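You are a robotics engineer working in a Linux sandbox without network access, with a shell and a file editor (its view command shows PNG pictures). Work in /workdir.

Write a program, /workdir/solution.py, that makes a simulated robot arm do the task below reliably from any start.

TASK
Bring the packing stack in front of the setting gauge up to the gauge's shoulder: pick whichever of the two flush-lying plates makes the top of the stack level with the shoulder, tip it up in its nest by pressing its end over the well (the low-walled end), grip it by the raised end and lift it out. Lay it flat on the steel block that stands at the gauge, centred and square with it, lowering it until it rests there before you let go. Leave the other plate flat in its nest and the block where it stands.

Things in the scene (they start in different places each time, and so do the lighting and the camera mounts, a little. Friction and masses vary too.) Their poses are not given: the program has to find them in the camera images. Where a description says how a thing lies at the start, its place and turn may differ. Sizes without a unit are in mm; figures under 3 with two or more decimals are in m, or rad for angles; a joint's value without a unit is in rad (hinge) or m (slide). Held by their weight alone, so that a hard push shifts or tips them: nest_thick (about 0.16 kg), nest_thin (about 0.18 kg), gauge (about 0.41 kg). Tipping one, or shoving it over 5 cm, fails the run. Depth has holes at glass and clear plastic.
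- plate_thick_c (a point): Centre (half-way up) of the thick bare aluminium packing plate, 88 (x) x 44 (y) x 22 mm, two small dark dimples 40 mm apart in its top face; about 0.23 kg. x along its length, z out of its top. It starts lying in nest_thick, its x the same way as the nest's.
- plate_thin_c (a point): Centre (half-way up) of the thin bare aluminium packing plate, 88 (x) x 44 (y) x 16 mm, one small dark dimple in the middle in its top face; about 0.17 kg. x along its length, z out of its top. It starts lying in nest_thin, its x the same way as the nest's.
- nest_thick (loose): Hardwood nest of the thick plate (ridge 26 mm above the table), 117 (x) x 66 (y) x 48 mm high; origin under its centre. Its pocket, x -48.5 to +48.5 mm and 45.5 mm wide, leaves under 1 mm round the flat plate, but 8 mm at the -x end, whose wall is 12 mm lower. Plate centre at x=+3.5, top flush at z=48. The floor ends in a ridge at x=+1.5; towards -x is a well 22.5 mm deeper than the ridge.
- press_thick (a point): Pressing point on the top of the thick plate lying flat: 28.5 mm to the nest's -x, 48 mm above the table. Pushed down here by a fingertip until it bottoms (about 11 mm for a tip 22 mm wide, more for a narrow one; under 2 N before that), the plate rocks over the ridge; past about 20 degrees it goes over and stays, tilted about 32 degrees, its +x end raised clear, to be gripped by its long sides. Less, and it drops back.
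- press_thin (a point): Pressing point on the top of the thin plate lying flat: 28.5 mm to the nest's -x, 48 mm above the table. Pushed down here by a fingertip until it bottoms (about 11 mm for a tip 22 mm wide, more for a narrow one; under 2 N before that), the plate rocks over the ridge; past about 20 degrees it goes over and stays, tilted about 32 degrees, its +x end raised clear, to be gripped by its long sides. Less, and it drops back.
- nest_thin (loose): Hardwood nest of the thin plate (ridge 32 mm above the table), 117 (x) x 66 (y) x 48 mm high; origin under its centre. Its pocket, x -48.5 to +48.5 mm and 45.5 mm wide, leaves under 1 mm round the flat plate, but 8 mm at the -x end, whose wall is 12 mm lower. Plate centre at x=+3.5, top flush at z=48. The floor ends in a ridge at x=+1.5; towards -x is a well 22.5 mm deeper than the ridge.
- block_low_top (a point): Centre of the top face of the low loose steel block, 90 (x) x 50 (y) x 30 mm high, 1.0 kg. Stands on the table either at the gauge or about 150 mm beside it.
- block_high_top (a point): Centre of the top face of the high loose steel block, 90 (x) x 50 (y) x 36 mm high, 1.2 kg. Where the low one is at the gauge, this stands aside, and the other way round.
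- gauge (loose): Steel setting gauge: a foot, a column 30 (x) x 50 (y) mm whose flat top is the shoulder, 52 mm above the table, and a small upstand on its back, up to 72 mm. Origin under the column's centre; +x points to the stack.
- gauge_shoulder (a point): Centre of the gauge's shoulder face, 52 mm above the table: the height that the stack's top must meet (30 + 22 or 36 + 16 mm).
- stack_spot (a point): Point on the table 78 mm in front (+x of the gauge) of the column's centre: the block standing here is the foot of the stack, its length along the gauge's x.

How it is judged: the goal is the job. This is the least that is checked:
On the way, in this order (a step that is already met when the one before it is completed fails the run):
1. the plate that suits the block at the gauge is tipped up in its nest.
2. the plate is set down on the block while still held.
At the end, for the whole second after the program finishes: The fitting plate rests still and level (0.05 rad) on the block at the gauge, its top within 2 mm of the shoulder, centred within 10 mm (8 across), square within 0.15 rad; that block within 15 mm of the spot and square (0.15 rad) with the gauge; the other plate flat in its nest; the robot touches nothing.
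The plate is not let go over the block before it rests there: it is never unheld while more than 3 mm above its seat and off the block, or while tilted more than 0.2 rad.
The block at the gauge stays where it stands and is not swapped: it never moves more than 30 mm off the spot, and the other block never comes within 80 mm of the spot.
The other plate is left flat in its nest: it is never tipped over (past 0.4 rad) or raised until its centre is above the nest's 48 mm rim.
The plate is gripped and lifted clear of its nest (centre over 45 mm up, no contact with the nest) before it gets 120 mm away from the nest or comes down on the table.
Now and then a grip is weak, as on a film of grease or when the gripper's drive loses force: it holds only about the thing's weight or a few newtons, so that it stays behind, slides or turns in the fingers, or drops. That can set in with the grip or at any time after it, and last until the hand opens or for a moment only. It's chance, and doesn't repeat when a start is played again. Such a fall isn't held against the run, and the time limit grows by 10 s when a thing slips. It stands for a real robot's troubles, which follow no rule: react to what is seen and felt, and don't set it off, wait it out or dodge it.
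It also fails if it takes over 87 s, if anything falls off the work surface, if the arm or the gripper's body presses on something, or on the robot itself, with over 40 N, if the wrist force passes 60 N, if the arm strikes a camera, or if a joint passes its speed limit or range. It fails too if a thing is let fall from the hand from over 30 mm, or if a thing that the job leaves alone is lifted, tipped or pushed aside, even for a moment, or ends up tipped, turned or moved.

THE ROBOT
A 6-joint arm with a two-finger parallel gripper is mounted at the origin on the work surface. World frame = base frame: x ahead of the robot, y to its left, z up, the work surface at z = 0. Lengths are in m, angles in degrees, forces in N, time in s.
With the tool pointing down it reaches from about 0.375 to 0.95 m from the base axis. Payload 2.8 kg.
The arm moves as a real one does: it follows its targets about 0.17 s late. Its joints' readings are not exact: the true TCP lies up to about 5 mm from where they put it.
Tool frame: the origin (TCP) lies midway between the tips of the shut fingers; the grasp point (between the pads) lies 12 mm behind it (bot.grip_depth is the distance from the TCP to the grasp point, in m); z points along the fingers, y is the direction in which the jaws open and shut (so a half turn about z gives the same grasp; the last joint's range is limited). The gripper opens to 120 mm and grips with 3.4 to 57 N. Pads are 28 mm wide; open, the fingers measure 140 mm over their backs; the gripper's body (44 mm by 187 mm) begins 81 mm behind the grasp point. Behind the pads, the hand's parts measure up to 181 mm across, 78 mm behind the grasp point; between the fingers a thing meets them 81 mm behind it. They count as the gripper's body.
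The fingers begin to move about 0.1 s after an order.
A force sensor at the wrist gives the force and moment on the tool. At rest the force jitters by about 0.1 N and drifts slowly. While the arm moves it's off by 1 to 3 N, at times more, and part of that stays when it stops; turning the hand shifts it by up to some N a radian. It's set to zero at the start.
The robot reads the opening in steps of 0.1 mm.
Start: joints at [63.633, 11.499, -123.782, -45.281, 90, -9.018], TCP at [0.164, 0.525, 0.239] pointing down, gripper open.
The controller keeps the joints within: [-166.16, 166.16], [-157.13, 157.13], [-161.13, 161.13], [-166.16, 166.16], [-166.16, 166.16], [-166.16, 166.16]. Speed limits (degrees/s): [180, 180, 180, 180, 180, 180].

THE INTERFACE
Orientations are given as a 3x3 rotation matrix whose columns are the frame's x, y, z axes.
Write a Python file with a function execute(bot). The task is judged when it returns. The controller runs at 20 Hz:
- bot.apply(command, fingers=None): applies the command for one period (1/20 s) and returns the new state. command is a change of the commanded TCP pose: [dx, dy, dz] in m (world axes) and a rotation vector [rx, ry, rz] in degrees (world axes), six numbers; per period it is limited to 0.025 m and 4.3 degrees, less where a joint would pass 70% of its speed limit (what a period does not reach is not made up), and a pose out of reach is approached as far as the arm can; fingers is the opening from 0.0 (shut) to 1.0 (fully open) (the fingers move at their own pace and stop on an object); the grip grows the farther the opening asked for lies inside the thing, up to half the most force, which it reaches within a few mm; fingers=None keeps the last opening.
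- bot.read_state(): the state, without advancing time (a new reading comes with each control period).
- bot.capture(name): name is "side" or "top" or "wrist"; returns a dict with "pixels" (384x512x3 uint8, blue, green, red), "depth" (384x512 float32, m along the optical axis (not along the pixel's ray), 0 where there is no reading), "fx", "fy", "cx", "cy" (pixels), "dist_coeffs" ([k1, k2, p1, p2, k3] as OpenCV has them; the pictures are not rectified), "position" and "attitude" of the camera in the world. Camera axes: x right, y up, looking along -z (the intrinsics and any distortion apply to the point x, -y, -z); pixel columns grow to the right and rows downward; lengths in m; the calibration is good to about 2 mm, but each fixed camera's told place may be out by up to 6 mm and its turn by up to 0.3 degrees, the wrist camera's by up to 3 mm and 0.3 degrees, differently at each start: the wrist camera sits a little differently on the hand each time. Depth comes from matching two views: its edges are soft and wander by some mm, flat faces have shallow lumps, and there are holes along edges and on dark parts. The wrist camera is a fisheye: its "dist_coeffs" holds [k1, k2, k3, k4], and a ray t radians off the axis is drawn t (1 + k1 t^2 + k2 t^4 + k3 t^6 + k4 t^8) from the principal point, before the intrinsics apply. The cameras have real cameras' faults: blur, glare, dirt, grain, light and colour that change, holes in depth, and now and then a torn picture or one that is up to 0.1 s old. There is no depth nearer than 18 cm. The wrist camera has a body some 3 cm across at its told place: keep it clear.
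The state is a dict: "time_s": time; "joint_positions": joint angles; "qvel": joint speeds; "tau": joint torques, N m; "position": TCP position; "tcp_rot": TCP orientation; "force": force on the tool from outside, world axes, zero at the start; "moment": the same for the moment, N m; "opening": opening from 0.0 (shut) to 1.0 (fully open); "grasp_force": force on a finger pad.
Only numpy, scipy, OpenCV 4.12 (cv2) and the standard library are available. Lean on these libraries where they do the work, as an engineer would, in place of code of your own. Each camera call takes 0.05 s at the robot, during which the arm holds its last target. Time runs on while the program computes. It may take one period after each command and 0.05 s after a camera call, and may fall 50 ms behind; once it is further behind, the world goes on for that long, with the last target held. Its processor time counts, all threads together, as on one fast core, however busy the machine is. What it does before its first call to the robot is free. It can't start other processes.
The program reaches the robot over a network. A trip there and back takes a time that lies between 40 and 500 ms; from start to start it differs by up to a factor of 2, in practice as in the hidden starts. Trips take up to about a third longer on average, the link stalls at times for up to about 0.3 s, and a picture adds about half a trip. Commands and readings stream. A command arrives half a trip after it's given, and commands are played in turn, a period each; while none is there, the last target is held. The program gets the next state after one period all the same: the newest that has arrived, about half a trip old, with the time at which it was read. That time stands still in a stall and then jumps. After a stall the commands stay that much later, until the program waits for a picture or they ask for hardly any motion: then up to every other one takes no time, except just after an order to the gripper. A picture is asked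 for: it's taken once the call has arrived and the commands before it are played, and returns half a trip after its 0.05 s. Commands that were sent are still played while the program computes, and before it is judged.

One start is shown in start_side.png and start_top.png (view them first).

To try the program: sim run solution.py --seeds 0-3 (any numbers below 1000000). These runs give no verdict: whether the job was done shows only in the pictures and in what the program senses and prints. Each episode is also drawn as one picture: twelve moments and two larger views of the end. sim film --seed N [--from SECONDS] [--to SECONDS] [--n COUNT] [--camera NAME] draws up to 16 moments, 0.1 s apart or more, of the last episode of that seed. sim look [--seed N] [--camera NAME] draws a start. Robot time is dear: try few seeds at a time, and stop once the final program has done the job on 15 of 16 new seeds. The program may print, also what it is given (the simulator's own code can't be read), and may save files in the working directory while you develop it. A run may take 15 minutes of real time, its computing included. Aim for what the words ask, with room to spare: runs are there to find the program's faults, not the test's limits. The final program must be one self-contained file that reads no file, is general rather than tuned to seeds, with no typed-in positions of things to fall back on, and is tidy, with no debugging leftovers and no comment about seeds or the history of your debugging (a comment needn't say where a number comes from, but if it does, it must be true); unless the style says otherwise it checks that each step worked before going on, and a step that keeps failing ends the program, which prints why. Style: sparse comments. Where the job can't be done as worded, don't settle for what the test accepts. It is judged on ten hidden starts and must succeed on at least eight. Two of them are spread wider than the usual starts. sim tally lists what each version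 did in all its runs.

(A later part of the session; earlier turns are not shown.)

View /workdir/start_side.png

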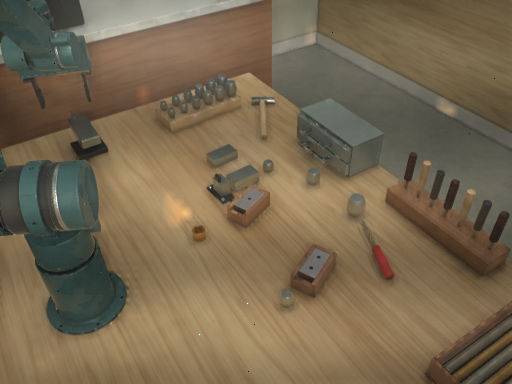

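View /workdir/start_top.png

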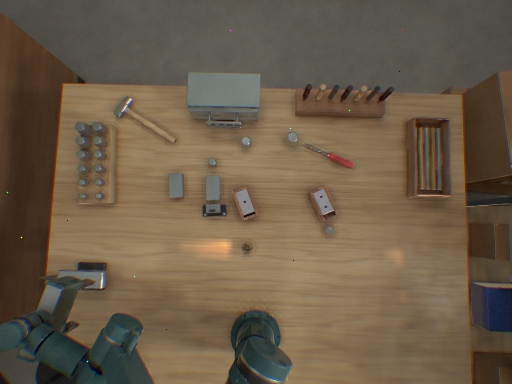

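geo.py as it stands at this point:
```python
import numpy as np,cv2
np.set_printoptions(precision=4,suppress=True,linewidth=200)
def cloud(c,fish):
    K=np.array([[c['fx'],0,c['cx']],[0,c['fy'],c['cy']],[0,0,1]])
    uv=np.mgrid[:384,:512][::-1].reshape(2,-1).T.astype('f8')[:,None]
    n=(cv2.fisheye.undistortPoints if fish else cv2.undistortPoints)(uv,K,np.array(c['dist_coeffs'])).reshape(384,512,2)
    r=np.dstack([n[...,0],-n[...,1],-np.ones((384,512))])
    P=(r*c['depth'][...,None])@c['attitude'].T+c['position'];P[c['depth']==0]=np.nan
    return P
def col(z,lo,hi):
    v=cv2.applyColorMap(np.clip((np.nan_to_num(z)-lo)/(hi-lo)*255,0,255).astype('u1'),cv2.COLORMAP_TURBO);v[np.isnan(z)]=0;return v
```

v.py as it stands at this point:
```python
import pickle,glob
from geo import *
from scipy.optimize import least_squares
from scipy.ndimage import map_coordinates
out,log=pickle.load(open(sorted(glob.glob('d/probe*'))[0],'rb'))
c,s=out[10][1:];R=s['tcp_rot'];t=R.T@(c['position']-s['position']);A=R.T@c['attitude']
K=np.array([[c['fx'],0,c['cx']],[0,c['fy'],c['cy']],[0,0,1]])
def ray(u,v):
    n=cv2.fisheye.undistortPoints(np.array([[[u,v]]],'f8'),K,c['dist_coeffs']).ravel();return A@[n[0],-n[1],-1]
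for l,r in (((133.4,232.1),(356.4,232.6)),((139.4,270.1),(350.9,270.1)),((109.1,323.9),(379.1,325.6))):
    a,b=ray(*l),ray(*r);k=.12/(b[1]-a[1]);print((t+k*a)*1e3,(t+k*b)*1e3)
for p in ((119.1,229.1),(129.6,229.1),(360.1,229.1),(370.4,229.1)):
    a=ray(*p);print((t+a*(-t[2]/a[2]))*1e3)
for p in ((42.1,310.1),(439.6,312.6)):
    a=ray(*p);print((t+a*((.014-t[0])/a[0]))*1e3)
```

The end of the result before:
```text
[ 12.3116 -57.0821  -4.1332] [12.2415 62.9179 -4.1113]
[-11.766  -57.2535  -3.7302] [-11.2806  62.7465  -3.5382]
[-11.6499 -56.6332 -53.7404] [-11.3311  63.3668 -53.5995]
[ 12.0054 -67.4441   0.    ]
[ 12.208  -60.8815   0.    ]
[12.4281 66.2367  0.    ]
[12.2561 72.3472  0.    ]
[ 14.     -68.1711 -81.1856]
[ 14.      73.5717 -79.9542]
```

```bash
cd /workdir; cat > v.py <<'E'
import pickle,glob
from geo import *
from scipy.ndimage import map_coordinates
out,log=pickle.load(open(sorted(glob.glob('d/probe*'))[0],'rb'))
caps=[out[3][1:],out[10][1:]]+[pickle.load(open(f,'rb'))[2][1:] for f in sorted(glob.glob('d/st_*'))]
def proj(c,s,P):
    R=s['tcp_rot'];t=R.T@(c['position']-s['position']);A=R.T@c['attitude']
    K=np.array([[c['fx'],0,c['cx']],[0,c['fy'],c['cy']],[0,0,1]])
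    q=((P.reshape(-1,3)-t)@A)*[1,-1,-1]
    return cv2.fisheye.distortPoints((q[:,:2]/q[:,2:])[:,None],K,c['dist_coeffs']).reshape(P.shape[:-1]+(2,))
O=np.array([(-11.5,60,-48),(-11.5,60,-4),(12.3,60,-4),(12.3,63,0),(12.3,69.5,0),(13.5,70.5,-55)])*1e-3
def model(O):
    pts=[];tan=[];seg=[]
    for sg in (1,-1):
        for i in (0,1,3,4):
            a,b=O[i]*[1,sg,1],O[i+1]*[1,sg,1]
            for u in np.linspace(.15,.85,12): pts.append(a+u*(b-a));tan.append((b-a)*sg);seg.append(i)
    return np.array(pts),np.array(tan),np.array(seg)
pts,tan,seg=model(O)
ims=[];res=[];off=[]
for c,s in caps:
    g=np.log(cv2.GaussianBlur(c['pixels'].astype('f4').mean(2),(0,0),.8)+8)
    uv=proj(c,s,pts);d=proj(c,s,pts+.01*tan)-uv;n=np.c_[d[:,1],-d[:,0]];n/=np.linalg.norm(n,axis=1)[:,None]
    best=np.zeros(3)
    f=lambda q:map_coordinates(g,[q[...,1],q[...,0]],order=1)
    for st,k in((1e-3,5),(.25e-3,4)):
        G=best+np.mgrid[-k:k+1,-k:k+1,-k:k+1].reshape(3,-1).T*st
        q=proj(c,s,pts+G[:,None]);sc=np.tanh((f(q-n)-f(q+n))/.5).mean(1);best=G[sc.argmax()]
    q=proj(c,s,pts+best);ts=np.arange(-3,3.01,.1)
    pr=np.array([f(q+n*(t-1))-f(q+n*(t+1)) for t in ts])
    off.append([ts[pr[:,seg==i].mean(1).argmax()] for i in (0,1,3,4)])
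    print(best*1e3,sc.max(),sc.min(),off[-1]);res.append(best)
    im=cv2.resize(c['pixels'][205:335,40:460],None,fx=2,fy=2)
    for p in q: cv2.circle(im,tuple(np.round((p-[40,205])*2+.5).astype(int)),1,(0,0,255),-1)
    ims.append(im)
print(np.mean(res[1:],0)*1e3,np.std(res[1:],0)*1e3,np.mean(off,0))
cv2.imwrite('m.png',np.vstack([np.hstack(ims[i:i+2]) for i in range(0,8,2)]))
E
python3 v.py
```

View /workdir/m.png

```text
[3.   2.5  4.25] 0.19559698 -0.27645686 [np.float64(2.6645352591003757e-15), np.float64(1.3000000000000043), np.float64(-2.099999999999999), np.float64(-0.699999999999998)]
[ 3.5   2.75 -3.75] 0.20452575 -0.32469133 [np.float64(0.400000000000003), np.float64(-1.6999999999999988), np.float64(0.10000000000000275), np.float64(-1.799999999999999)]
[ 3.25 -0.25  5.5 ] 0.19495778 -0.28480956 [np.float64(2.6645352591003757e-15), np.float64(1.7000000000000046), np.float64(-3.0), np.float64(-0.799999999999998)]
[ 5.    1.75 -3.25] 0.2289158 -0.40874183 [np.float64(0.400000000000003), np.float64(-2.4999999999999996), np.float64(0.10000000000000275), np.float64(0.7000000000000033)]
[2.25 2.   6.  ] 0.13232762 -0.16294199 [np.float64(-0.09999999999999742), np.float64(0.8000000000000034), np.float64(-3.0), np.float64(-0.8999999999999981)]
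[5.25 2.   0.  ] 0.20820718 -0.37530386 [np.float64(0.400000000000003), np.float64(-3.0), np.float64(0.400000000000003), np.float64(-1.3999999999999986)]
[-3.75 -4.75 -5.  ] 0.16536911 -0.15316243 [np.float64(-0.9999999999999982), np.float64(-0.1999999999999975), np.float64(-2.8), np.float64(2.6645352591003757e-15)]
[ 1.   -4.25  3.5 ] 0.1565917 -0.1645379 [np.float64(0.7000000000000033), np.float64(-0.1999999999999975), np.float64(2.3000000000000043), np.float64(2.6645352591003757e-15)]
[ 3.25 -3.75 -0.5 ] 0.118799835 -0.22281885 [np.float64(-0.1999999999999975), np.float64(-2.9), np.float64(0.5000000000000031), np.float64(2.6645352591003757e-15)]
[4.25 1.   5.5 ] 0.18001778 -0.21899992 [np.float64(2.6645352591003757e-15), np.float64(0.9000000000000035), np.float64(0.20000000000000284), np.float64(-0.799999999999998)]
[ 4.75  3.   -2.75] 0.14410228 -0.27042356 [np.float64(0.10000000000000275), np.float64(-2.1999999999999993), np.float64(0.8000000000000034), np.float64(-0.8999999999999981)]
[ 3.  0. -1.] 0.20524491 -0.4474381 [np.float64(0.400000000000003), np.float64(-0.2999999999999976), np.float64(0.9000000000000035), np.float64(-1.0999999999999983)]
[5.   1.   3.25] 0.20668256 -0.23464453 [np.float64(0.10000000000000275), np.float64(-0.09999999999999742), np.float64(-3.0), np.float64(-2.1999999999999993)]
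[ 5.   -3.25 -1.5 ] 0.14858268 -0.19319332 [np.float64(0.30000000000000293), np.float64(0.10000000000000275), np.float64(-0.09999999999999742), np.float64(0.10000000000000275)]
[ 3.2115 -0.2115  0.4615] [2.3469 2.6941 3.6923] [ 0.1071 -0.5929 -0.6214 -0.7   ]
```

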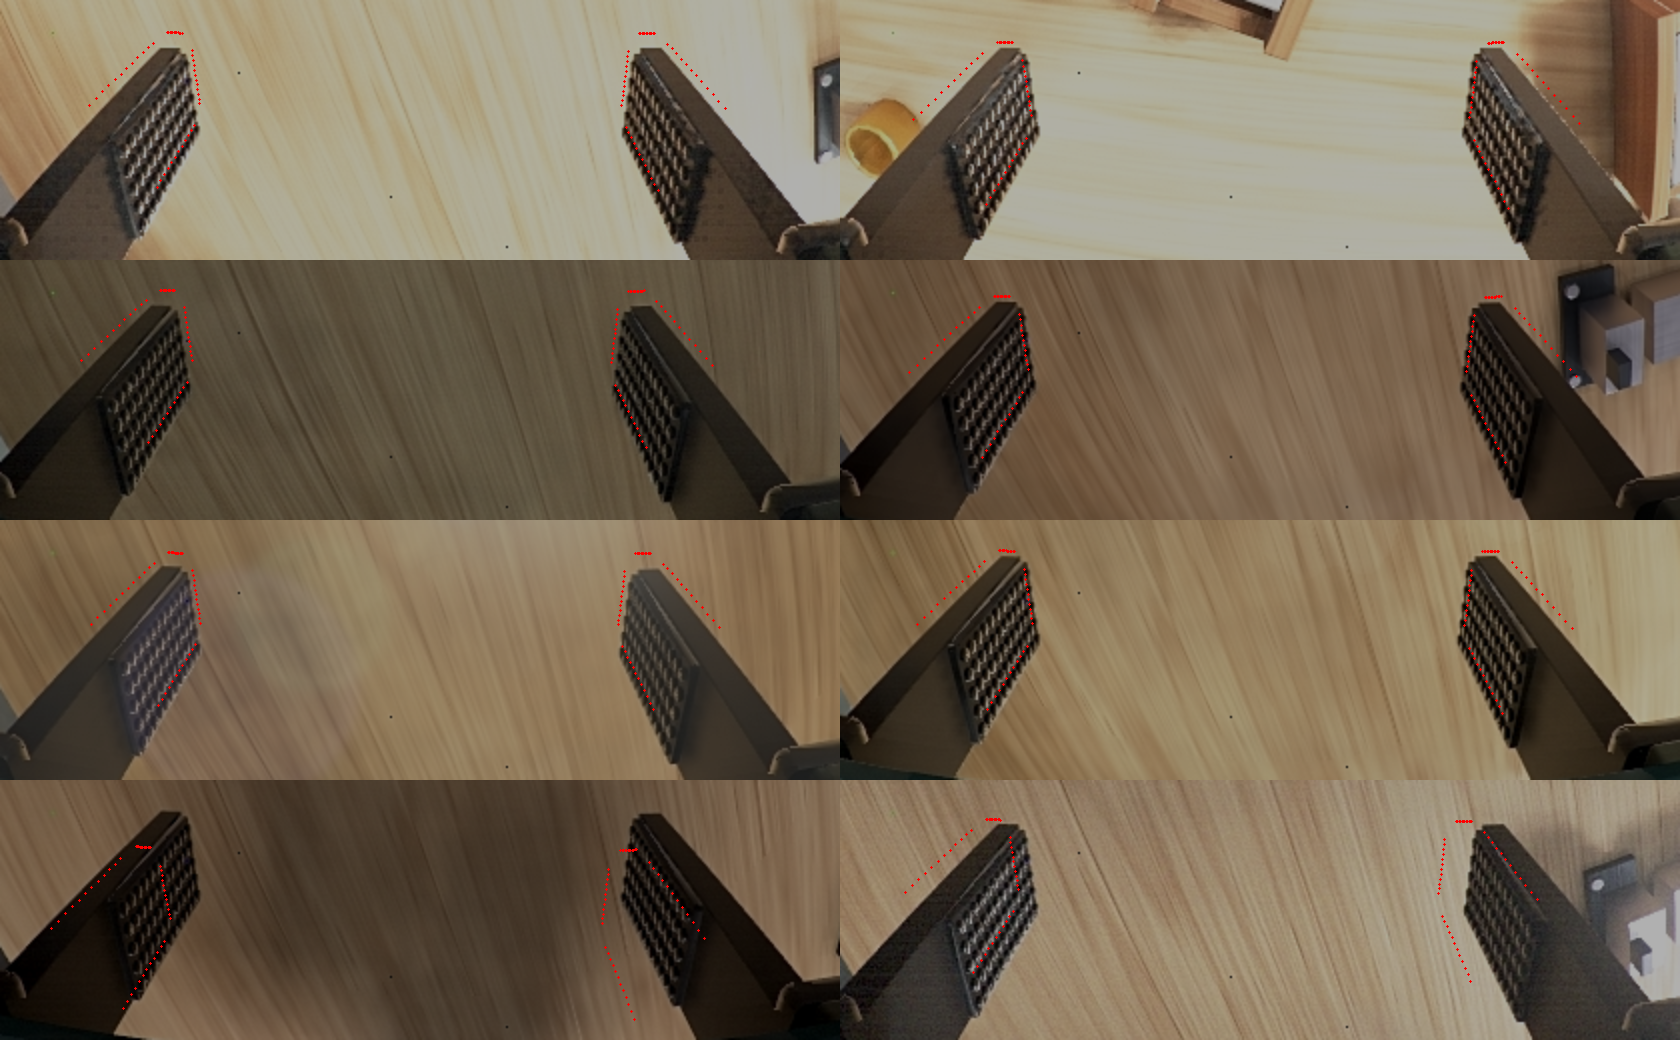

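```bash
cd /workdir; sed -i 's/n=np.c_\[d\[:,1\],-d\[:,0\]\]/n=np.c_[-d[:,1],d[:,0]]/; s/,off\[-1\])/,np.array(off[-1]))/' v.py; python3 v.py
```

```text
[0.   2.5  0.25] 0.8780132 0.16185498 [0.2 0.1 0.  0.3]
[0.   2.75 0.25] 0.78251195 0.14766128 [0.4 0.3 0.  0.3]
[ 0.5  -0.25  0.75] 0.82184273 0.15835147 [0.1 0.1 0.1 0.3]
[1.75 1.75 0.  ] 0.9036667 0.15022232 [ 0.3  0.1 -0.2  0.1]
[-0.75  2.    2.  ] 0.7011573 0.23453896 [-0.1  0.2 -0.4 -0.1]
[2.   1.75 3.75] 0.8802848 0.19398654 [ 0.3  0.3 -0.2  0.2]
[3.75 2.5  2.5 ] 0.9227254 0.1385945 [0.1 0.1 0.1 0.5]
[ 1.5   2.5  -0.75] 0.89719707 0.22267383 [0.1 0.2 0.  0.2]
[0.75 0.5  1.  ] 0.79314184 0.19229181 [ 0.   0.1 -0.2 -0.1]
[1.5 1.  0.5] 0.9002371 0.3118223 [-0.1  0.   0.1  0.3]
[1.75 3.   0.5 ] 0.6908136 0.1449335 [-0.3  0.   0.   0.3]
[-0.25 -0.25  2.5 ] 0.93985444 0.2056226 [ 0.1  0.  -0.2  0.1]
[-0.75  2.75  2.25] 0.8455376 0.14604516 [0.2 0.1 0.2 0.4]
[ 2.5  1.5 -0.5] 0.86484367 0.114373006 [ 0.4  0.2 -0.3  0.1]
[1.0962 1.6538 1.1346] [1.2805 1.0676 1.2958] [ 0.1214  0.1286 -0.0714  0.2071]
```

```bash
cd /workdir; cat > core.py <<'E'
"""Tip the fitting packing plate out of its nest and lay it on the block at the setting gauge."""
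from collections import namedtuple

import cv2
import numpy as np
from scipy.ndimage import map_coordinates
from scipy.spatial.transform import Rotation

MM = 1e-3
PERIOD = 0.05
UP = np.array([0.0, 0.0, 1.0])


class Failure(Exception):
    pass


# ---------------------------------------------------------------- geometry

class Pose(namedtuple("Pose", "p R")):
    def __matmul__(self, other):
        return Pose(self.p + self.R @ other.p, self.R @ other.R)

    def inverse(self):
        return Pose(-self.R.T @ self.p, self.R.T)

    def world(self, points):
        return points @ self.R.T + self.p

    def local(self, points):
        return (points - self.p) @ self.R

    def shifted(self, offset):
        return Pose(self.p + offset, self.R)

    @property
    def yaw(self):
        return np.degrees(np.arctan2(self.R[1, 0], self.R[0, 0]))

    @property
    def pitch(self):
        """Degrees by which the +x end is raised."""
        return np.degrees(np.arctan2(self.R[2, 0], self.R[2, 2]))

    @property
    def tilt(self):
        return np.degrees(np.arccos(np.clip(self.R[2, 2], -1, 1)))


def pose(x=0.0, y=0.0, z=0.0, yaw=0.0, pitch=0.0):
    """Pose from mm and degrees."""
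    return Pose(np.array([x, y, z]) * MM, Rotation.from_euler("ZY", [yaw, -pitch], degrees=True).as_matrix())


DOWN = Pose(np.zeros(3), np.diag([1.0, -1.0, -1.0]))


def solid(*boxes):
    """Union of boxes, each (x0, x1, y0, y1, z0, z1) in mm."""
    return np.array(boxes, float).reshape(-1, 3, 2) * MM


def slab(length, width, height):
    return solid((-length / 2, length / 2, -width / 2, width / 2, -height / 2, height / 2))


RIM, SHOULDER, RIDGE_X, TIPPED = 48, 52, 1.5, 32
LENGTH, WIDTH = 88, 44
DIMPLES = {22: (-20, 20), 16: (0,)}
NEST = solid((-58.5, 58.5, 22.75, 33, 0, RIM), (-58.5, 58.5, -33, -22.75, 0, RIM),
             (48.5, 58.5, -33, 33, 0, RIM), (-58.5, -48.5, -33, 33, 0, RIM - 12))
FULL_NEST = np.vstack([NEST, solid((-40.5, 58.5, -33, 33, 0, RIM))])
# The gauge in the frame of the stack spot.
GAUGE = solid((-93, -63, -25, 25, 0, SHOULDER), (-93, -83, -10, 10, 0, 72), (-98, -54, -45, 45, 0, 8))
# Outline of an open finger as the wrist camera sees it, in the tool frame.
FINGER_EDGES = MM * np.array([[(-11.5, 60, -48), (-11.5, 60, -4)], [(-11.5, 60, -4), (12.3, 60, -4)],
                              [(12.3, 63, 0), (12.3, 69.5, 0)], [(12.3, 69.5, 0), (13.5, 70.5, -55)]])


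def block(height):
    return solid((-45, 45, -25, 25, 0, height))


def distance(points, shape):
    """Signed distance of points from a solid, and the outward direction."""
    offset = points[:, None] - shape.mean(2)
    excess = np.abs(offset) - np.diff(shape)[..., 0] / 2
    each = np.linalg.norm(np.maximum(excess, 0), axis=2) + np.minimum(excess.max(2), 0)
    pick = np.arange(len(points)), each.argmin(1)
    dist, excess = each[pick], excess[pick]
    normal = np.where(dist[:, None] > 0, np.maximum(excess, 0), np.eye(3)[excess.argmax(1)])
    return dist, normal * np.sign(offset[pick]) / (np.linalg.norm(normal, axis=1)[:, None] + 1e-12)


X, Y, Z, ROLL, PITCH, YAW = range(6)


def align(points, shape, start, free, gates=(12, 8, 6, 4, 4, 3, 3, 3)):
    """Robust fit of a solid's surface to points; returns the pose and the number of points on it."""
    fit, free = start, list(free)
    points = points[distance(start.local(points), shape)[0] < 2 * gates[0] * MM]
    stride = max(1, len(points) // 2000)
    points = points[::stride]
    dist = np.zeros(0)
    for gate in np.repeat(gates, 2) * MM:
        q = fit.local(points)
        dist, normal = distance(q, shape)
        weight = np.maximum(1 - (dist / gate) ** 2, 0) ** 2
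        J = np.c_[normal, np.cross(q, normal) / 0.04][:, free]
        step = np.zeros(6)
        step[free] = np.linalg.solve((J.T * weight) @ J + 2 * np.eye(len(free)), J.T @ (weight * dist))
        fit = fit @ Pose(step[:3], Rotation.from_rotvec(step[3:] / 0.04).as_matrix())
    return fit, stride * int(np.sum(np.abs(dist) < 2 * MM))


# ---------------------------------------------------------------- vision

class View:
    """One picture with its depth as points in the world."""
    rays = {}

    def __init__(self, name, shot, camera):
        self.fisheye = name == "wrist"
        self.K = np.array([[shot["fx"], 0, shot["cx"]], [0, shot["fy"], shot["cy"]], [0, 0, 1]])
        self.D = np.asarray(shot["dist_coeffs"], float)
        self.camera = camera
        self.grey = np.log(cv2.GaussianBlur(shot["pixels"].astype(np.float32).mean(2), (0, 0), 0.8) + 8)
        depth = shot["depth"]
        if name not in self.rays:
            pixels = np.indices(depth.shape)[::-1].reshape(2, -1).T.astype(float)[:, None]
            flat = (cv2.fisheye if self.fisheye else cv2).undistortPoints(pixels, self.K, self.D)[:, 0]
            self.rays[name] = np.c_[flat[:, 0], -flat[:, 1], -np.ones(len(flat))]
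        valid = depth.ravel() > 0
        self.points = camera.world(self.rays[name][valid] * depth.reshape(-1, 1)[valid])
        self.plane = self.fit_table()
        self.heights = self.points[:, 2] - self.table(self.points)
        self.raised = self.points[self.heights > 5 * MM]

    def fit_table(self):
        some = self.points[::23]
        some = some[np.abs(some[:, 2]) < 0.02]
        if len(some) < 200:
            return np.zeros(3)
        A = np.c_[some[:, :2], np.ones(len(some))]
        plane = np.array([0, 0, np.median(some[:, 2])])
        for gate in (8, 5, 3, 3):
            near = np.abs(A @ plane - some[:, 2]) < gate * MM * (1 if self.fisheye else 2)
            plane = np.linalg.lstsq(A[near], some[near, 2], rcond=None)[0]
        return plane

    def table(self, points):
        return points[..., :2] @ self.plane[:2] + self.plane[2]

    def project(self, points):
        q = self.camera.local(points.reshape(-1, 3)) * [1, -1, -1]
        if self.fisheye:
            uv = cv2.fisheye.distortPoints((q[:, :2] / q[:, 2:])[:, None], self.K, self.D)
        else:
            uv = cv2.projectPoints(q, np.zeros(3), np.zeros(3), self.K, self.D)[0]
        return uv.reshape(points.shape[:-1] + (2,))

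    def brightness(self, uv):
        return map_coordinates(self.grey, [uv[..., 1], uv[..., 0]], order=1, mode="nearest")


class HeightMap:
    CELL = 4 * MM

    def __init__(self, view, centre, half):
        self.view = view
        self.corner = np.asarray(centre[:2]) - half
        size = np.round(2 * np.broadcast_to(half, 2) / self.CELL).astype(int) + 1
        cells = self.cell(view.points)
        inside = np.all((cells >= 0) & (cells < size), axis=1)
        z = np.full(size, -1.0, np.float32)
        np.maximum.at(z, tuple(cells[inside].T), view.heights[inside])
        self.known = (z > -1).astype(np.float32)
        self.z = np.where(z > -1, z, 0)

    def cell(self, points):
        return np.round((points[..., :2] - self.corner) / self.CELL).astype(int)

    def search(self, shape, count=1, margin=12 * MM):
        """Best placings of an upright solid on the table, as (pose, rms height error)."""
        reach = int((np.hypot(*np.abs(shape[:, :2]).max((0, 2))) + margin) / self.CELL)
        grid = np.mgrid[-reach:reach + 1, -reach:reach + 1].transpose(1, 2, 0) * self.CELL
        z = np.clip(self.z, -0.02, 0.08)
        yaws, costs = np.arange(-180, 180, 10), []
        for yaw in yaws:
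            xy = grid @ pose(yaw=yaw).R[:2, :2]
            gap = (np.abs(xy[:, :, None] - shape[:, :2].mean(2)) - np.diff(shape[:, :2])[..., 0] / 2).max(3)
            top = (np.clip(0.5 - gap / self.CELL, 0, 1) * shape[:, 2, 1]).max(2)
            mask = (gap.min(2) < margin).astype(np.float32)
            seen, a, b, c = (cv2.filter2D(image, -1, kernel, borderType=cv2.BORDER_CONSTANT) for image, kernel in
                             ((self.known, mask), (z * z, mask), (z, top), (self.known, top * top)))
            unseen = (mask.sum() - seen) * 0.013 ** 2
            costs.append(np.where(seen > 0.4 * mask.sum(), (a - 2 * b + c + unseen) / mask.sum(), 1))
        costs, found = np.array(costs), []
        for _ in range(count):
            k, i, j = np.unravel_index(costs.argmin(), costs.shape)
            p = np.r_[self.corner + self.CELL * np.array([i, j]), 0]
            found.append((Pose(p + UP * self.view.table(p), pose(yaw=yaws[k]).R), np.sqrt(costs[k, i, j])))
            costs[:, max(i - 14, 0):i + 15, max(j - 14, 0):j + 15] = 1
        return found


def finger_offset(view, tool):
    """How far the open fingers appear from where they are, in the tool frame, and the match (0 to 1)."""
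    along = np.linspace(0.15, 0.85, 12)[:, None, None]
    points = (FINGER_EDGES[:, 0] + along * np.diff(FINGER_EDGES, axis=1)[:, 0]).reshape(-1, 3)
    tangents = np.tile(np.diff(FINGER_EDGES, axis=1)[:, 0], (len(along), 1))
    points, tangents = np.vstack([points, points * [1, -1, 1]]), np.vstack([tangents, tangents * [-1, 1, -1]])
    d = view.project(tool.world(points + 0.01 * tangents)) - view.project(tool.world(points))
    normal = np.c_[-d[:, 1], d[:, 0]] / np.linalg.norm(d, axis=1)[:, None]
    best = np.zeros(3)
    for step, n in ((1 * MM, 6), (0.25 * MM, 3)):
        tries = best + step * np.mgrid[-n:n + 1, -n:n + 1, -n:n + 1].reshape(3, -1).T
        uv = view.project(tool.world(points + tries[:, None]))
        score = np.tanh((view.brightness(uv - normal) - view.brightness(uv + normal)) / 0.5).mean(1)
        best = tries[score.argmax()]
    return best, score.max()


def dimple_contrast(view, face, thickness):
    """Darkness of the faintest dimple that such a plate would have on its top face (a pose)."""
    turn = np.linspace(0, 2 * np.pi, 8, endpoint=False)
    ring = np.c_[np.cos(turn), np.sin(turn), 0 * turn] * MM
    shifts = np.mgrid[-5:6, -5:6, :1].reshape(3, -1).T * MM
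    spots = shifts[:, None, None] + np.array([[[x * MM, 0, 0]] for x in DIMPLES[thickness]])
    around = np.percentile(view.brightness(view.project(face.world(spots + 9 * ring))), 25, axis=2)
    middle = view.brightness(view.project(face.world(spots + 1.5 * ring))).mean(2)
    return (around - middle).min(1).max()


def dimple_vote(view, nest, thickness):
    """Positive if the plate lying in the nest bears the marks of this thickness."""
    face = nest @ pose(3.5, 0, RIM)
    return sum((1 if t == thickness else -1) * dimple_contrast(view, face, t) for t in DIMPLES)


# ---------------------------------------------------------------- the arm

class Arm:
    def __init__(self, bot):
        self.bot = bot
        self.state = bot.read_state()
        self.target = self.measured()

    def measured(self):
        return Pose(np.array(self.state["position"]), np.array(self.state["tcp_rot"]))

    @property
    def gap(self):
        """Opening of the fingers in mm."""
        return 120 * self.state["opening"]

    def step(self, goal, gap=None):
        turn = Rotation.from_matrix(goal.R @ self.target.R.T).as_rotvec(degrees=True)
        self.state = self.bot.apply(np.r_[goal.p - self.target.p, turn], None if gap is None else gap / 120)
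        self.target = goal

    def hold(self, seconds, gap=None):
        for _ in range(round(seconds / PERIOD)):
            self.step(self.target, gap)

    def move(self, goal, speed=0.3, gap=None, stop=None):
        """Smooth straight move; returns False if stop() ended it early."""
        start = self.target
        turn = Rotation.from_matrix(goal.R @ start.R.T).as_rotvec()
        length, angle = np.linalg.norm(goal.p - start.p), np.degrees(np.linalg.norm(turn))
        seconds = max(np.pi / 2 * length / speed, np.sqrt(5 * length), angle / 45, np.sqrt(angle / 40), 0.1)
        for u in 0.5 - 0.5 * np.cos(np.linspace(0, np.pi, int(seconds / PERIOD) + 2)[1:]):
            self.step(Pose(start.p + u * (goal.p - start.p), Rotation.from_rotvec(u * turn).as_matrix() @ start.R), gap)
            if stop and stop():
                return False
        return True

    def settle(self):
        """Wait until the arm is seen at its target."""
        for _ in range(40):
            self.step(self.target)
            if np.linalg.norm(self.measured().p - self.target.p) < 0.7 * MM and np.abs(self.state["qvel"]).max() < 1:
                return True
        return False

    def force(self):
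        """Mean force over a few periods at rest."""
        readings = []
        for _ in range(4):
            self.step(self.target)
            readings.append(self.state["force"])
        return np.mean(readings, axis=0)

    def lower(self, floor, speed, limit, zero):
        """Go down to the height floor, or until something pushes back; returns whether it did."""
        while self.target.p[2] > floor:
            self.step(self.target.shifted(-UP * speed * PERIOD))
            if self.state["force"][2] - zero[2] > limit:
                return True
        return False
E
cat > v.py <<'E'
import pickle,glob,time
from core import *
from geo import col
def mk(n,c): return View(n,c,Pose(c['position'],c['attitude']))
STACK=np.vstack([GAUGE,block(33)])
out,log=pickle.load(open(sorted(glob.glob('d/probe*'))[0],'rb'))
for c in [out[0][1]]+[pickle.load(open(f,'rb'))[0][1] for f in sorted(glob.glob('d/st_*'))]:
    t=time.process_time();v=mk('top',c);h=HeightMap(v,(.6,0),np.array([.35,.6]))
    a=h.search(FULL_NEST,3);b=h.search(STACK,2);t=time.process_time()-t
    print('%.2f'%t,[(*np.round(p.p[:2]*1e3).astype(int).tolist(),round(p.yaw),round(float(e)*1e3,1),round(float(dimple_vote(v,p,22)),2)) for p,e in a],[(*np.round(p.p[:2]*1e3).astype(int).tolist(),round(p.yaw),round(float(e)*1e3,1)) for p,e in b])
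for i in (4,6,7):
    v=mk('wrist',out[i][1]);(p,e),=HeightMap(v,(.5,.26),.15).search(STACK)
    p,n=align(v.raised,np.vstack([GAUGE[:1],block(30)]),p,(X,Y,Z,YAW));print(p.p,p.yaw,e,n)
q=p.local(v.points)*1e3;im=np.full((600,900),np.nan);m=(abs(q[:,1])<74)&(q[:,0]>-140)&(q[:,0]<80);q=q[m];q=q[np.argsort(q[:,2])]
for a in range(3):
  for b in range(3): im[((q[:,1]+75)*4).astype(int)+a,((q[:,0]+140)*4).astype(int)+b]=q[:,2]
im=col(im,0,75)
for x in range(0,900,40): im[:,x]//=2
for x in range(20,600,40): im[x]//=2
cv2.imwrite('m.png',im)
for i in (8,10,11):
    v=mk('wrist',out[i][1]);(p,e),=HeightMap(v,(.51,-.1),.12).search(FULL_NEST)
    p,n=align(v.raised,FULL_NEST,p,(X,Y,Z,YAW));print(p.p,p.yaw,e,n,dimple_vote(v,p,22))
E
python3 v.py
```

View /workdir/m.png

```text
8.72 [(422, -344, 20, 10.4, 0.3), (502, -116, -20, 10.7, -0.32), (518, 436, 0, 16.5, -0.0)] [(518, 284, 0, 8.6), (846, 552, -90, 13.5)]
8.58 [(586, -64, -30, 9.6, 0.24), (646, -228, 30, 11.3, -0.23), (586, -592, -180, 14.9, -0.02)] [(574, 156, -10, 9.2), (894, 576, -30, 14.1)]
8.61 [(582, -12, 30, 9.6, -0.33), (430, -332, -20, 10.6, 0.29), (566, -596, -10, 16.6, -0.13)] [(434, 336, -10, 10.3), (618, -596, 0, 15.1)]
8.72 [(530, -124, -30, 10.3, -0.31), (438, -236, -20, 11.5, 0.26), (518, 588, 0, 16.3, -0.06)] [(594, 188, -10, 9.7), (886, 496, 170, 14.1)]
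8.69 [(478, -20, 20, 10.1, 0.35), (506, -232, 30, 11.3, -0.3), (514, 584, 0, 16.6, 0.01)] [(638, 188, 0, 10.2), (850, 544, -100, 13.8)]
6.61 [(550, -124, -20, 9.9, 0.34), (586, -312, -10, 12.3, -0.28), (514, 588, 0, 16.4, -0.06)] [(542, 236, -10, 8.7), (882, 524, 170, 13.1)]
5.99 [(526, -24, 20, 10.1, 0.35), (594, -400, -10, 12.3, -0.34), (506, 588, 0, 17.3, -0.08)] [(446, 284, 0, 9.2), (842, 540, -90, 13.6)]
5.92 [(494, -40, 0, 10.0, 0.27), (570, -292, -10, 12.8, -0.26), (478, 356, 10, 16.5, -0.0)] [(518, 212, 10, 8.9), (886, 512, -180, 13.8)]
6.04 [(646, -104, 10, 11.1, -0.33), (454, -292, -30, 11.2, 0.25), (570, -596, 0, 15.7, -0.0)] [(482, 312, 20, 9.3), (834, 556, -120, 13.6)]
6.15 [(638, 44, 10, 10.5, 0.24), (578, -232, 0, 11.5, -0.24), (522, 592, 0, 16.0, -0.1)] [(566, 232, 10, 8.9), (506, 220, -170, 14.7)]
6.30 [(562, -8, 10, 8.1, 0.29), (614, -176, 20, 11.5, -0.26), (510, 412, -170, 16.2, -0.01)] [(538, 260, 10, 8.6), (866, 540, -80, 14.1)]
6.21 [(558, -76, 40, 10.6, -0.17), (570, -312, -10, 11.3, 0.16), (502, 584, 0, 16.3, -0.0)] [(522, 176, 0, 9.2), (734, -588, -180, 14.6)]
5.94 [(474, 80, 20, 9.1, 0.37), (590, -332, 10, 11.8, -0.28), (894, -452, 170, 16.9, -0.04)] [(546, 272, -10, 9.0), (890, 500, 160, 13.4)]
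[ 0.5062  0.2792 -0.0013] -0.6263080956256657 0.009717433 5559
[ 0.5066  0.2788 -0.0008] -0.7030257821180984 0.010872005 9780
[ 0.5065  0.2792 -0.0008] -0.4180110945406409 0.010713587 10015
[ 0.4927 -0.1159 -0.0007] -14.603720975777275 0.013774265 6807 -0.7344413
[ 0.4932 -0.1172 -0.001 ] -15.21969981421323 0.01548198 12282 -0.7870474
[ 0.4933 -0.1171 -0.001 ] -15.469727226651107 0.015430813 12822 -0.77816343
```

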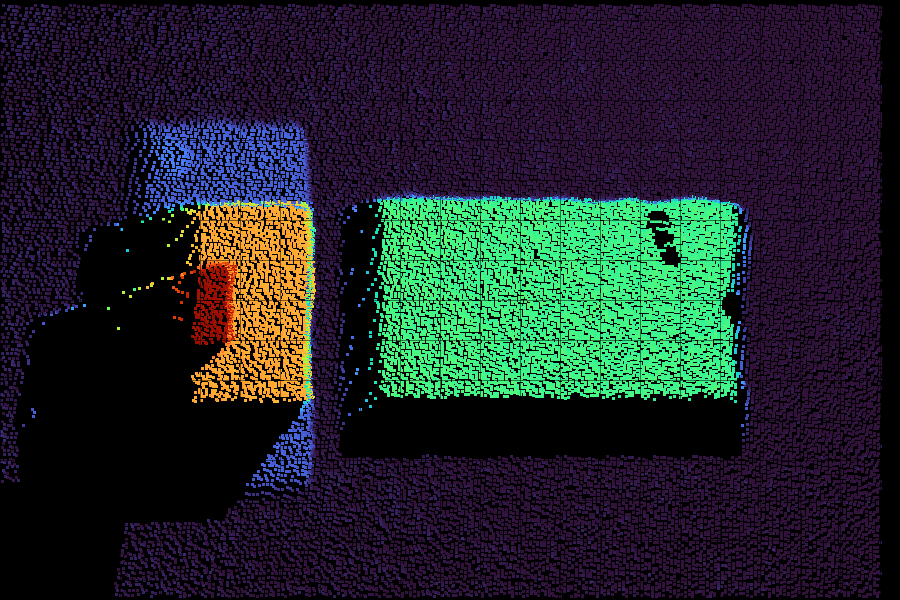

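```bash
cd /workdir; python3 - <<'E'
s=open('core.py').read()
s=s.replace("(-98, -54, -45, 45, 0, 8)","(-108, -63, -45, 45, 0, 8)")
s=s.replace('''        z = np.full(size, -1.0, np.float32)
        np.maximum.at(z, tuple(cells[inside].T), view.heights[inside])
        self.known = (z > -1).astype(np.float32)
        self.z = np.where(z > -1, z, 0)
''','''        index = np.ravel_multi_index(cells[inside].T, size)
        number = np.bincount(index, minlength=size.prod())
        total = np.bincount(index, view.heights[inside], size.prod())
        self.known = (number > 0).astype(np.float32).reshape(size)
        self.z = (total / np.maximum(number, 1)).astype(np.float32).reshape(size)
''')
s=s.replace("* shape[:, 2, 1]).max(2)","* shape[:, 2, 1]).max(2).astype(np.float32)")
s=s.replace("MM = 1e-3\n","cv2.setNumThreads(1)\n\nMM = 1e-3\n")
open('core.py','w').write(s)
E
python3 -m cProfile -s tottime v.py | head -40; OPENBLAS_NUM_THREADS=1 python3 v.py | head -3
cat > t.py <<'E'
import os
def execute(bot): print({k:v for k,v in os.environ.items() if 'THREAD' in k})
E

```

```text
6.22 [(422, -344, 20, 10.2, 0.3), (502, -120, -20, 10.7, -0.33), (518, 588, 0, 16.8, -0.05)] [(518, 284, 0, 8.4), (626, -592, 0, 13.5)]
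5.96 [(586, -64, -30, 9.6, 0.24), (650, -228, 30, 11.1, -0.23), (586, -592, -180, 14.6, -0.02)] [(578, 156, -10, 8.8), (622, -584, 0, 13.4)]
6.38 [(582, -12, 30, 9.4, -0.33), (430, -336, -20, 10.5, 0.29), (514, 584, 0, 16.3, -0.02)] [(434, 340, -10, 9.5), (622, -596, 0, 13.6)]
5.90 [(530, -124, -30, 9.9, -0.31), (438, -236, -20, 10.5, 0.26), (522, 588, 0, 15.9, -0.06)] [(594, 188, -10, 9.3), (886, 500, 170, 14.1)]
6.48 [(478, -20, 20, 10.1, 0.35), (506, -236, 30, 11.0, -0.3), (514, 588, 0, 16.4, -0.01)] [(642, 188, 0, 9.6), (614, -592, 0, 14.2)]
6.91 [(550, -124, -20, 9.3, 0.34), (586, -312, -10, 11.5, -0.28), (514, 588, 0, 16.0, -0.06)] [(542, 236, -10, 8.4), (882, 524, 170, 13.3)]
8.93 [(526, -24, 20, 9.9, 0.35), (594, -404, -10, 11.8, -0.34), (506, 588, 0, 16.7, -0.08)] [(446, 284, 0, 8.9), (842, 540, -90, 13.7)]
7.48 [(494, -40, 0, 10.0, 0.27), (570, -292, -10, 12.1, -0.26), (514, 584, 0, 16.3, -0.09)] [(518, 212, 10, 8.7), (882, 512, -180, 14.4)]
6.27 [(646, -104, 10, 10.7, -0.33), (454, -292, -30, 10.8, 0.25), (570, -596, 0, 16.2, -0.0)] [(486, 312, 20, 9.1), (738, -588, -180, 13.7)]
6.19 [(638, 44, 10, 10.4, 0.24), (578, -232, 0, 10.5, -0.24), (522, 592, 0, 15.5, -0.1)] [(566, 232, 10, 8.1), (626, -592, 0, 14.0)]
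6.95 [(562, -8, 10, 8.2, 0.29), (614, -176, 20, 11.3, -0.26), (518, 588, 0, 16.5, -0.0)] [(538, 260, 10, 8.5), (618, -592, 0, 14.1)]
8.29 [(558, -76, 40, 10.0, -0.17), (570, -312, -10, 11.3, 0.16), (502, 588, 0, 16.2, -0.04)] [(522, 176, 0, 9.0), (618, -592, 0, 13.5)]
7.60 [(474, 80, 20, 9.0, 0.37), (594, -332, 10, 10.8, -0.28), (518, 592, 0, 16.6, -0.08)] [(546, 272, -10, 8.7), (890, 500, 160, 13.6)]
[ 0.5062  0.2792 -0.0013] -0.6788688498089884 0.00764873 5559
[ 0.5066  0.2788 -0.0008] -0.7031214915743859 0.009038065 9780
[ 0.5065  0.2792 -0.0008] -0.41808266323508486 0.008959643 10015
[ 0.4927 -0.1159 -0.0007] -14.603720975777275 0.01193974 6807 -0.7344413
[ 0.4932 -0.1172 -0.001 ] -15.21969981421323 0.014200535 12282 -0.7870474
[ 0.4933 -0.1171 -0.001 ] -15.469727226651107 0.014095237 12822 -0.77816343
         645938 function calls (630702 primitive calls) in 93.507 seconds

   Ordered by: internal time

   ncalls  tottime  percall  cumtime  percall filename:lineno(function)
     4608   87.621    0.019   87.621    0.019 {filter2D}
     9392    1.716    0.000    1.716    0.000 {method 'reduce' of 'numpy.ufunc' objects}
       32    1.082    0.034   90.812    2.838 core.py:186(search)
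     2852    0.234    0.000    0.234    0.000 {built-in method numpy.array}
       19    0.224    0.012    0.577    0.030 core.py:124(__init__)
     1265    0.149    0.000    0.194    0.000 core.py:52(pose)
       13    0.119    0.009    0.119    0.009 {built-in method _pickle.load}
      102    0.116    0.001    0.285    0.003 core.py:86(distance)
      156    0.104    0.001    0.104    0.001 {projectPoints}
      187    0.103    0.001    0.103    0.001 core.py:29(world)
       19    0.100    0.005    0.255    0.013 core.py:171(__init__)
    67/64    0.100    0.001    0.108    0.002 {built-in method _imp.create_dynamic}
      752    0.094    0.000    0.094    0.000 {method 'read' of '_io.BufferedReader' objects}
      380    0.074    0.000    0.074    0.000 {built-in method marshal.loads}
       19    0.065    0.003    0.083    0.004 core.py:183(cell)
      173    0.052    0.000    0.052    0.000 {method 'argmin' of 'numpy.ndarray' objects}
8.74 [(422, -344, 20, 10.2, 0.3), (502, -120, -20, 10.7, -0.33), (518, 588, 0, 16.8, -0.05)] [(518, 284, 0, 8.4), (626, -592, 0, 13.5)]
8.71 [(586, -64, -30, 9.6, 0.24), (650, -228, 30, 11.1, -0.23), (586, -592, -180, 14.6, -0.02)] [(578, 156, -10, 8.8), (622, -584, 0, 13.4)]
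8.28 [(582, -12, 30, 9.4, -0.33), (430, -336, -20, 10.5, 0.29), (514, 584, 0, 16.3, -0.02)] [(434, 340, -10, 9.5), (622, -596, 0, 13.6)]
```

```bash
cd /workdir; python3 - <<'E'
s=open('core.py').read()
a=s.index("        z = np.clip(self.z, -0.02, 0.08)");b=s.index("        costs, found =")
s=s[:a]+'''        z = np.clip(self.z, -0.02, 0.09)
        size = [fft.next_fast_len(n + 2 * reach, real=True) for n in z.shape]
        window = np.s_[reach:reach + z.shape[0], reach:reach + z.shape[1]]
        known, height, square = fft.rfft2(np.array([self.known, z, z * z]), size)
        yaws, costs = np.arange(-180, 180, 10), []
        for yaw in yaws:
            xy = -grid @ pose(yaw=yaw).R[:2, :2]
            gap = (np.abs(xy[:, :, None] - shape[:, :2].mean(2)) - np.diff(shape[:, :2])[..., 0] / 2).max(3)
            top = (np.clip(0.5 - gap / self.CELL, 0, 1) * shape[:, 2, 1]).max(2)
            # Depth is unreliable along edges.
            weight = (gap.min(2) < margin) * np.where(np.abs(gap.min(2)) < self.CELL, 0.3, 1)
            w, wt, wtt = fft.rfft2(np.array([weight, weight * top, weight * top * top], np.float32), size)
            seen = fft.irfft2(known * w, size)[window]
            error = fft.irfft2(square * w - 2 * height * wt + known * wtt, size)[window]
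            costs.append(np.where(seen > 0.35 * weight.sum(), np.abs(error) / np.maximum(seen, 1), 1))
'''+s[b:]
s=s.replace("from scipy.ndimage","from scipy import fft\nfrom scipy.ndimage")
open('core.py','w').write(s)
E
python3 v.py;  OPENBLAS_NUM_THREADS=1 python3 v.py | head -3
```

```text
1.11 [(422, -344, 20, 7.5, 0.3), (502, -116, -10, 8.1, -0.33), (538, 440, -170, 15.9, -0.01)] [(518, 284, 0, 6.8), (626, -596, 0, 13.2)]
0.98 [(586, -64, -30, 7.4, 0.24), (650, -228, 30, 8.2, -0.23), (586, -592, -180, 16.4, -0.02)] [(574, 156, -10, 7.3), (622, -584, 0, 13.3)]
0.99 [(582, -12, 30, 7.1, -0.33), (430, -336, -20, 7.9, 0.29), (446, 344, 170, 17.0, 0.01)] [(434, 344, 0, 8.0), (742, -596, -180, 13.2)]
0.97 [(530, -124, -30, 7.5, -0.31), (438, -236, -20, 8.0, 0.26), (606, 192, 170, 16.2, 0.0)] [(594, 188, -10, 7.6), (882, 496, 170, 14.7)]
0.97 [(478, -20, 20, 8.3, 0.35), (506, -236, 30, 8.5, -0.3), (626, 344, 0, 16.6, -0.0)] [(642, 188, 0, 8.6), (614, -596, 0, 14.8)]
0.96 [(550, -124, -20, 6.7, 0.34), (586, -312, -10, 9.0, -0.28), (578, 392, -10, 16.0, 0.01)] [(542, 236, -10, 7.2), (882, 528, 170, 12.8)]
0.95 [(526, -24, 20, 7.7, 0.35), (594, -404, -10, 9.2, -0.34), (454, 444, 0, 17.9, 0.0)] [(446, 288, 0, 6.9), (622, -592, 10, 14.6)]
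0.95 [(494, -40, 0, 7.7, 0.27), (574, -292, -10, 9.9, -0.26), (478, 356, 10, 15.5, -0.0)] [(518, 216, 10, 7.2), (890, 512, 170, 15.2)]
0.96 [(454, -292, -30, 8.3, 0.25), (646, -104, 10, 8.7, -0.33), (430, 456, -160, 15.8, -0.01)] [(482, 316, 20, 7.8), (738, -592, -180, 13.7)]
0.95 [(578, -232, 0, 7.8, -0.24), (638, 44, 10, 8.4, 0.24), (518, 592, 0, 16.5, -0.11)] [(566, 232, 10, 6.2), (630, -592, 0, 14.4)]
0.95 [(562, -8, 10, 6.0, 0.29), (618, -176, 20, 8.9, -0.26), (510, 416, -160, 16.1, -0.01)] [(538, 260, 10, 7.1), (742, -592, -180, 14.6)]
0.96 [(558, -76, 40, 7.7, -0.17), (570, -316, -10, 8.8, 0.16), (502, 584, 0, 17.1, -0.0)] [(522, 176, 0, 7.2), (734, -592, -180, 13.3)]
0.95 [(474, 80, 20, 6.9, 0.37), (594, -332, 10, 8.4, -0.28), (558, 276, 170, 16.3, -0.0)] [(550, 272, -10, 7.1), (890, 500, 160, 13.5)]
[ 0.5062  0.2792 -0.0013] -0.6788687159884627 0.0059538903 5559
[ 0.5066  0.2788 -0.0008] -0.7031214915743859 0.00711156 9780
[ 0.5065  0.2792 -0.0008] -0.4180816762366932 0.0060564876 10015
[ 0.4927 -0.1159 -0.0007] -14.603720975777275 0.007840958 6807 -0.7344413
[ 0.4932 -0.1172 -0.001 ] -15.219689811434897 0.011160788 12282 -0.7870474
[ 0.4933 -0.1171 -0.001 ] -15.469727226651107 0.011020431 12822 -0.77816343
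0.69 [(422, -344, 20, 7.5, 0.3), (502, -116, -10, 8.1, -0.33), (538, 440, -170, 15.9, -0.01)] [(518, 284, 0, 6.8), (626, -596, 0, 13.2)]
0.63 [(586, -64, -30, 7.4, 0.24), (650, -228, 30, 8.2, -0.23), (586, -592, -180, 16.4, -0.02)] [(574, 156, -10, 7.3), (622, -584, 0, 13.3)]
0.63 [(582, -12, 30, 7.1, -0.33), (430, -336, -20, 7.9, 0.29), (446, 344, 170, 17.0, 0.01)] [(434, 344, 0, 8.0), (742, -596, -180, 13.2)]
```

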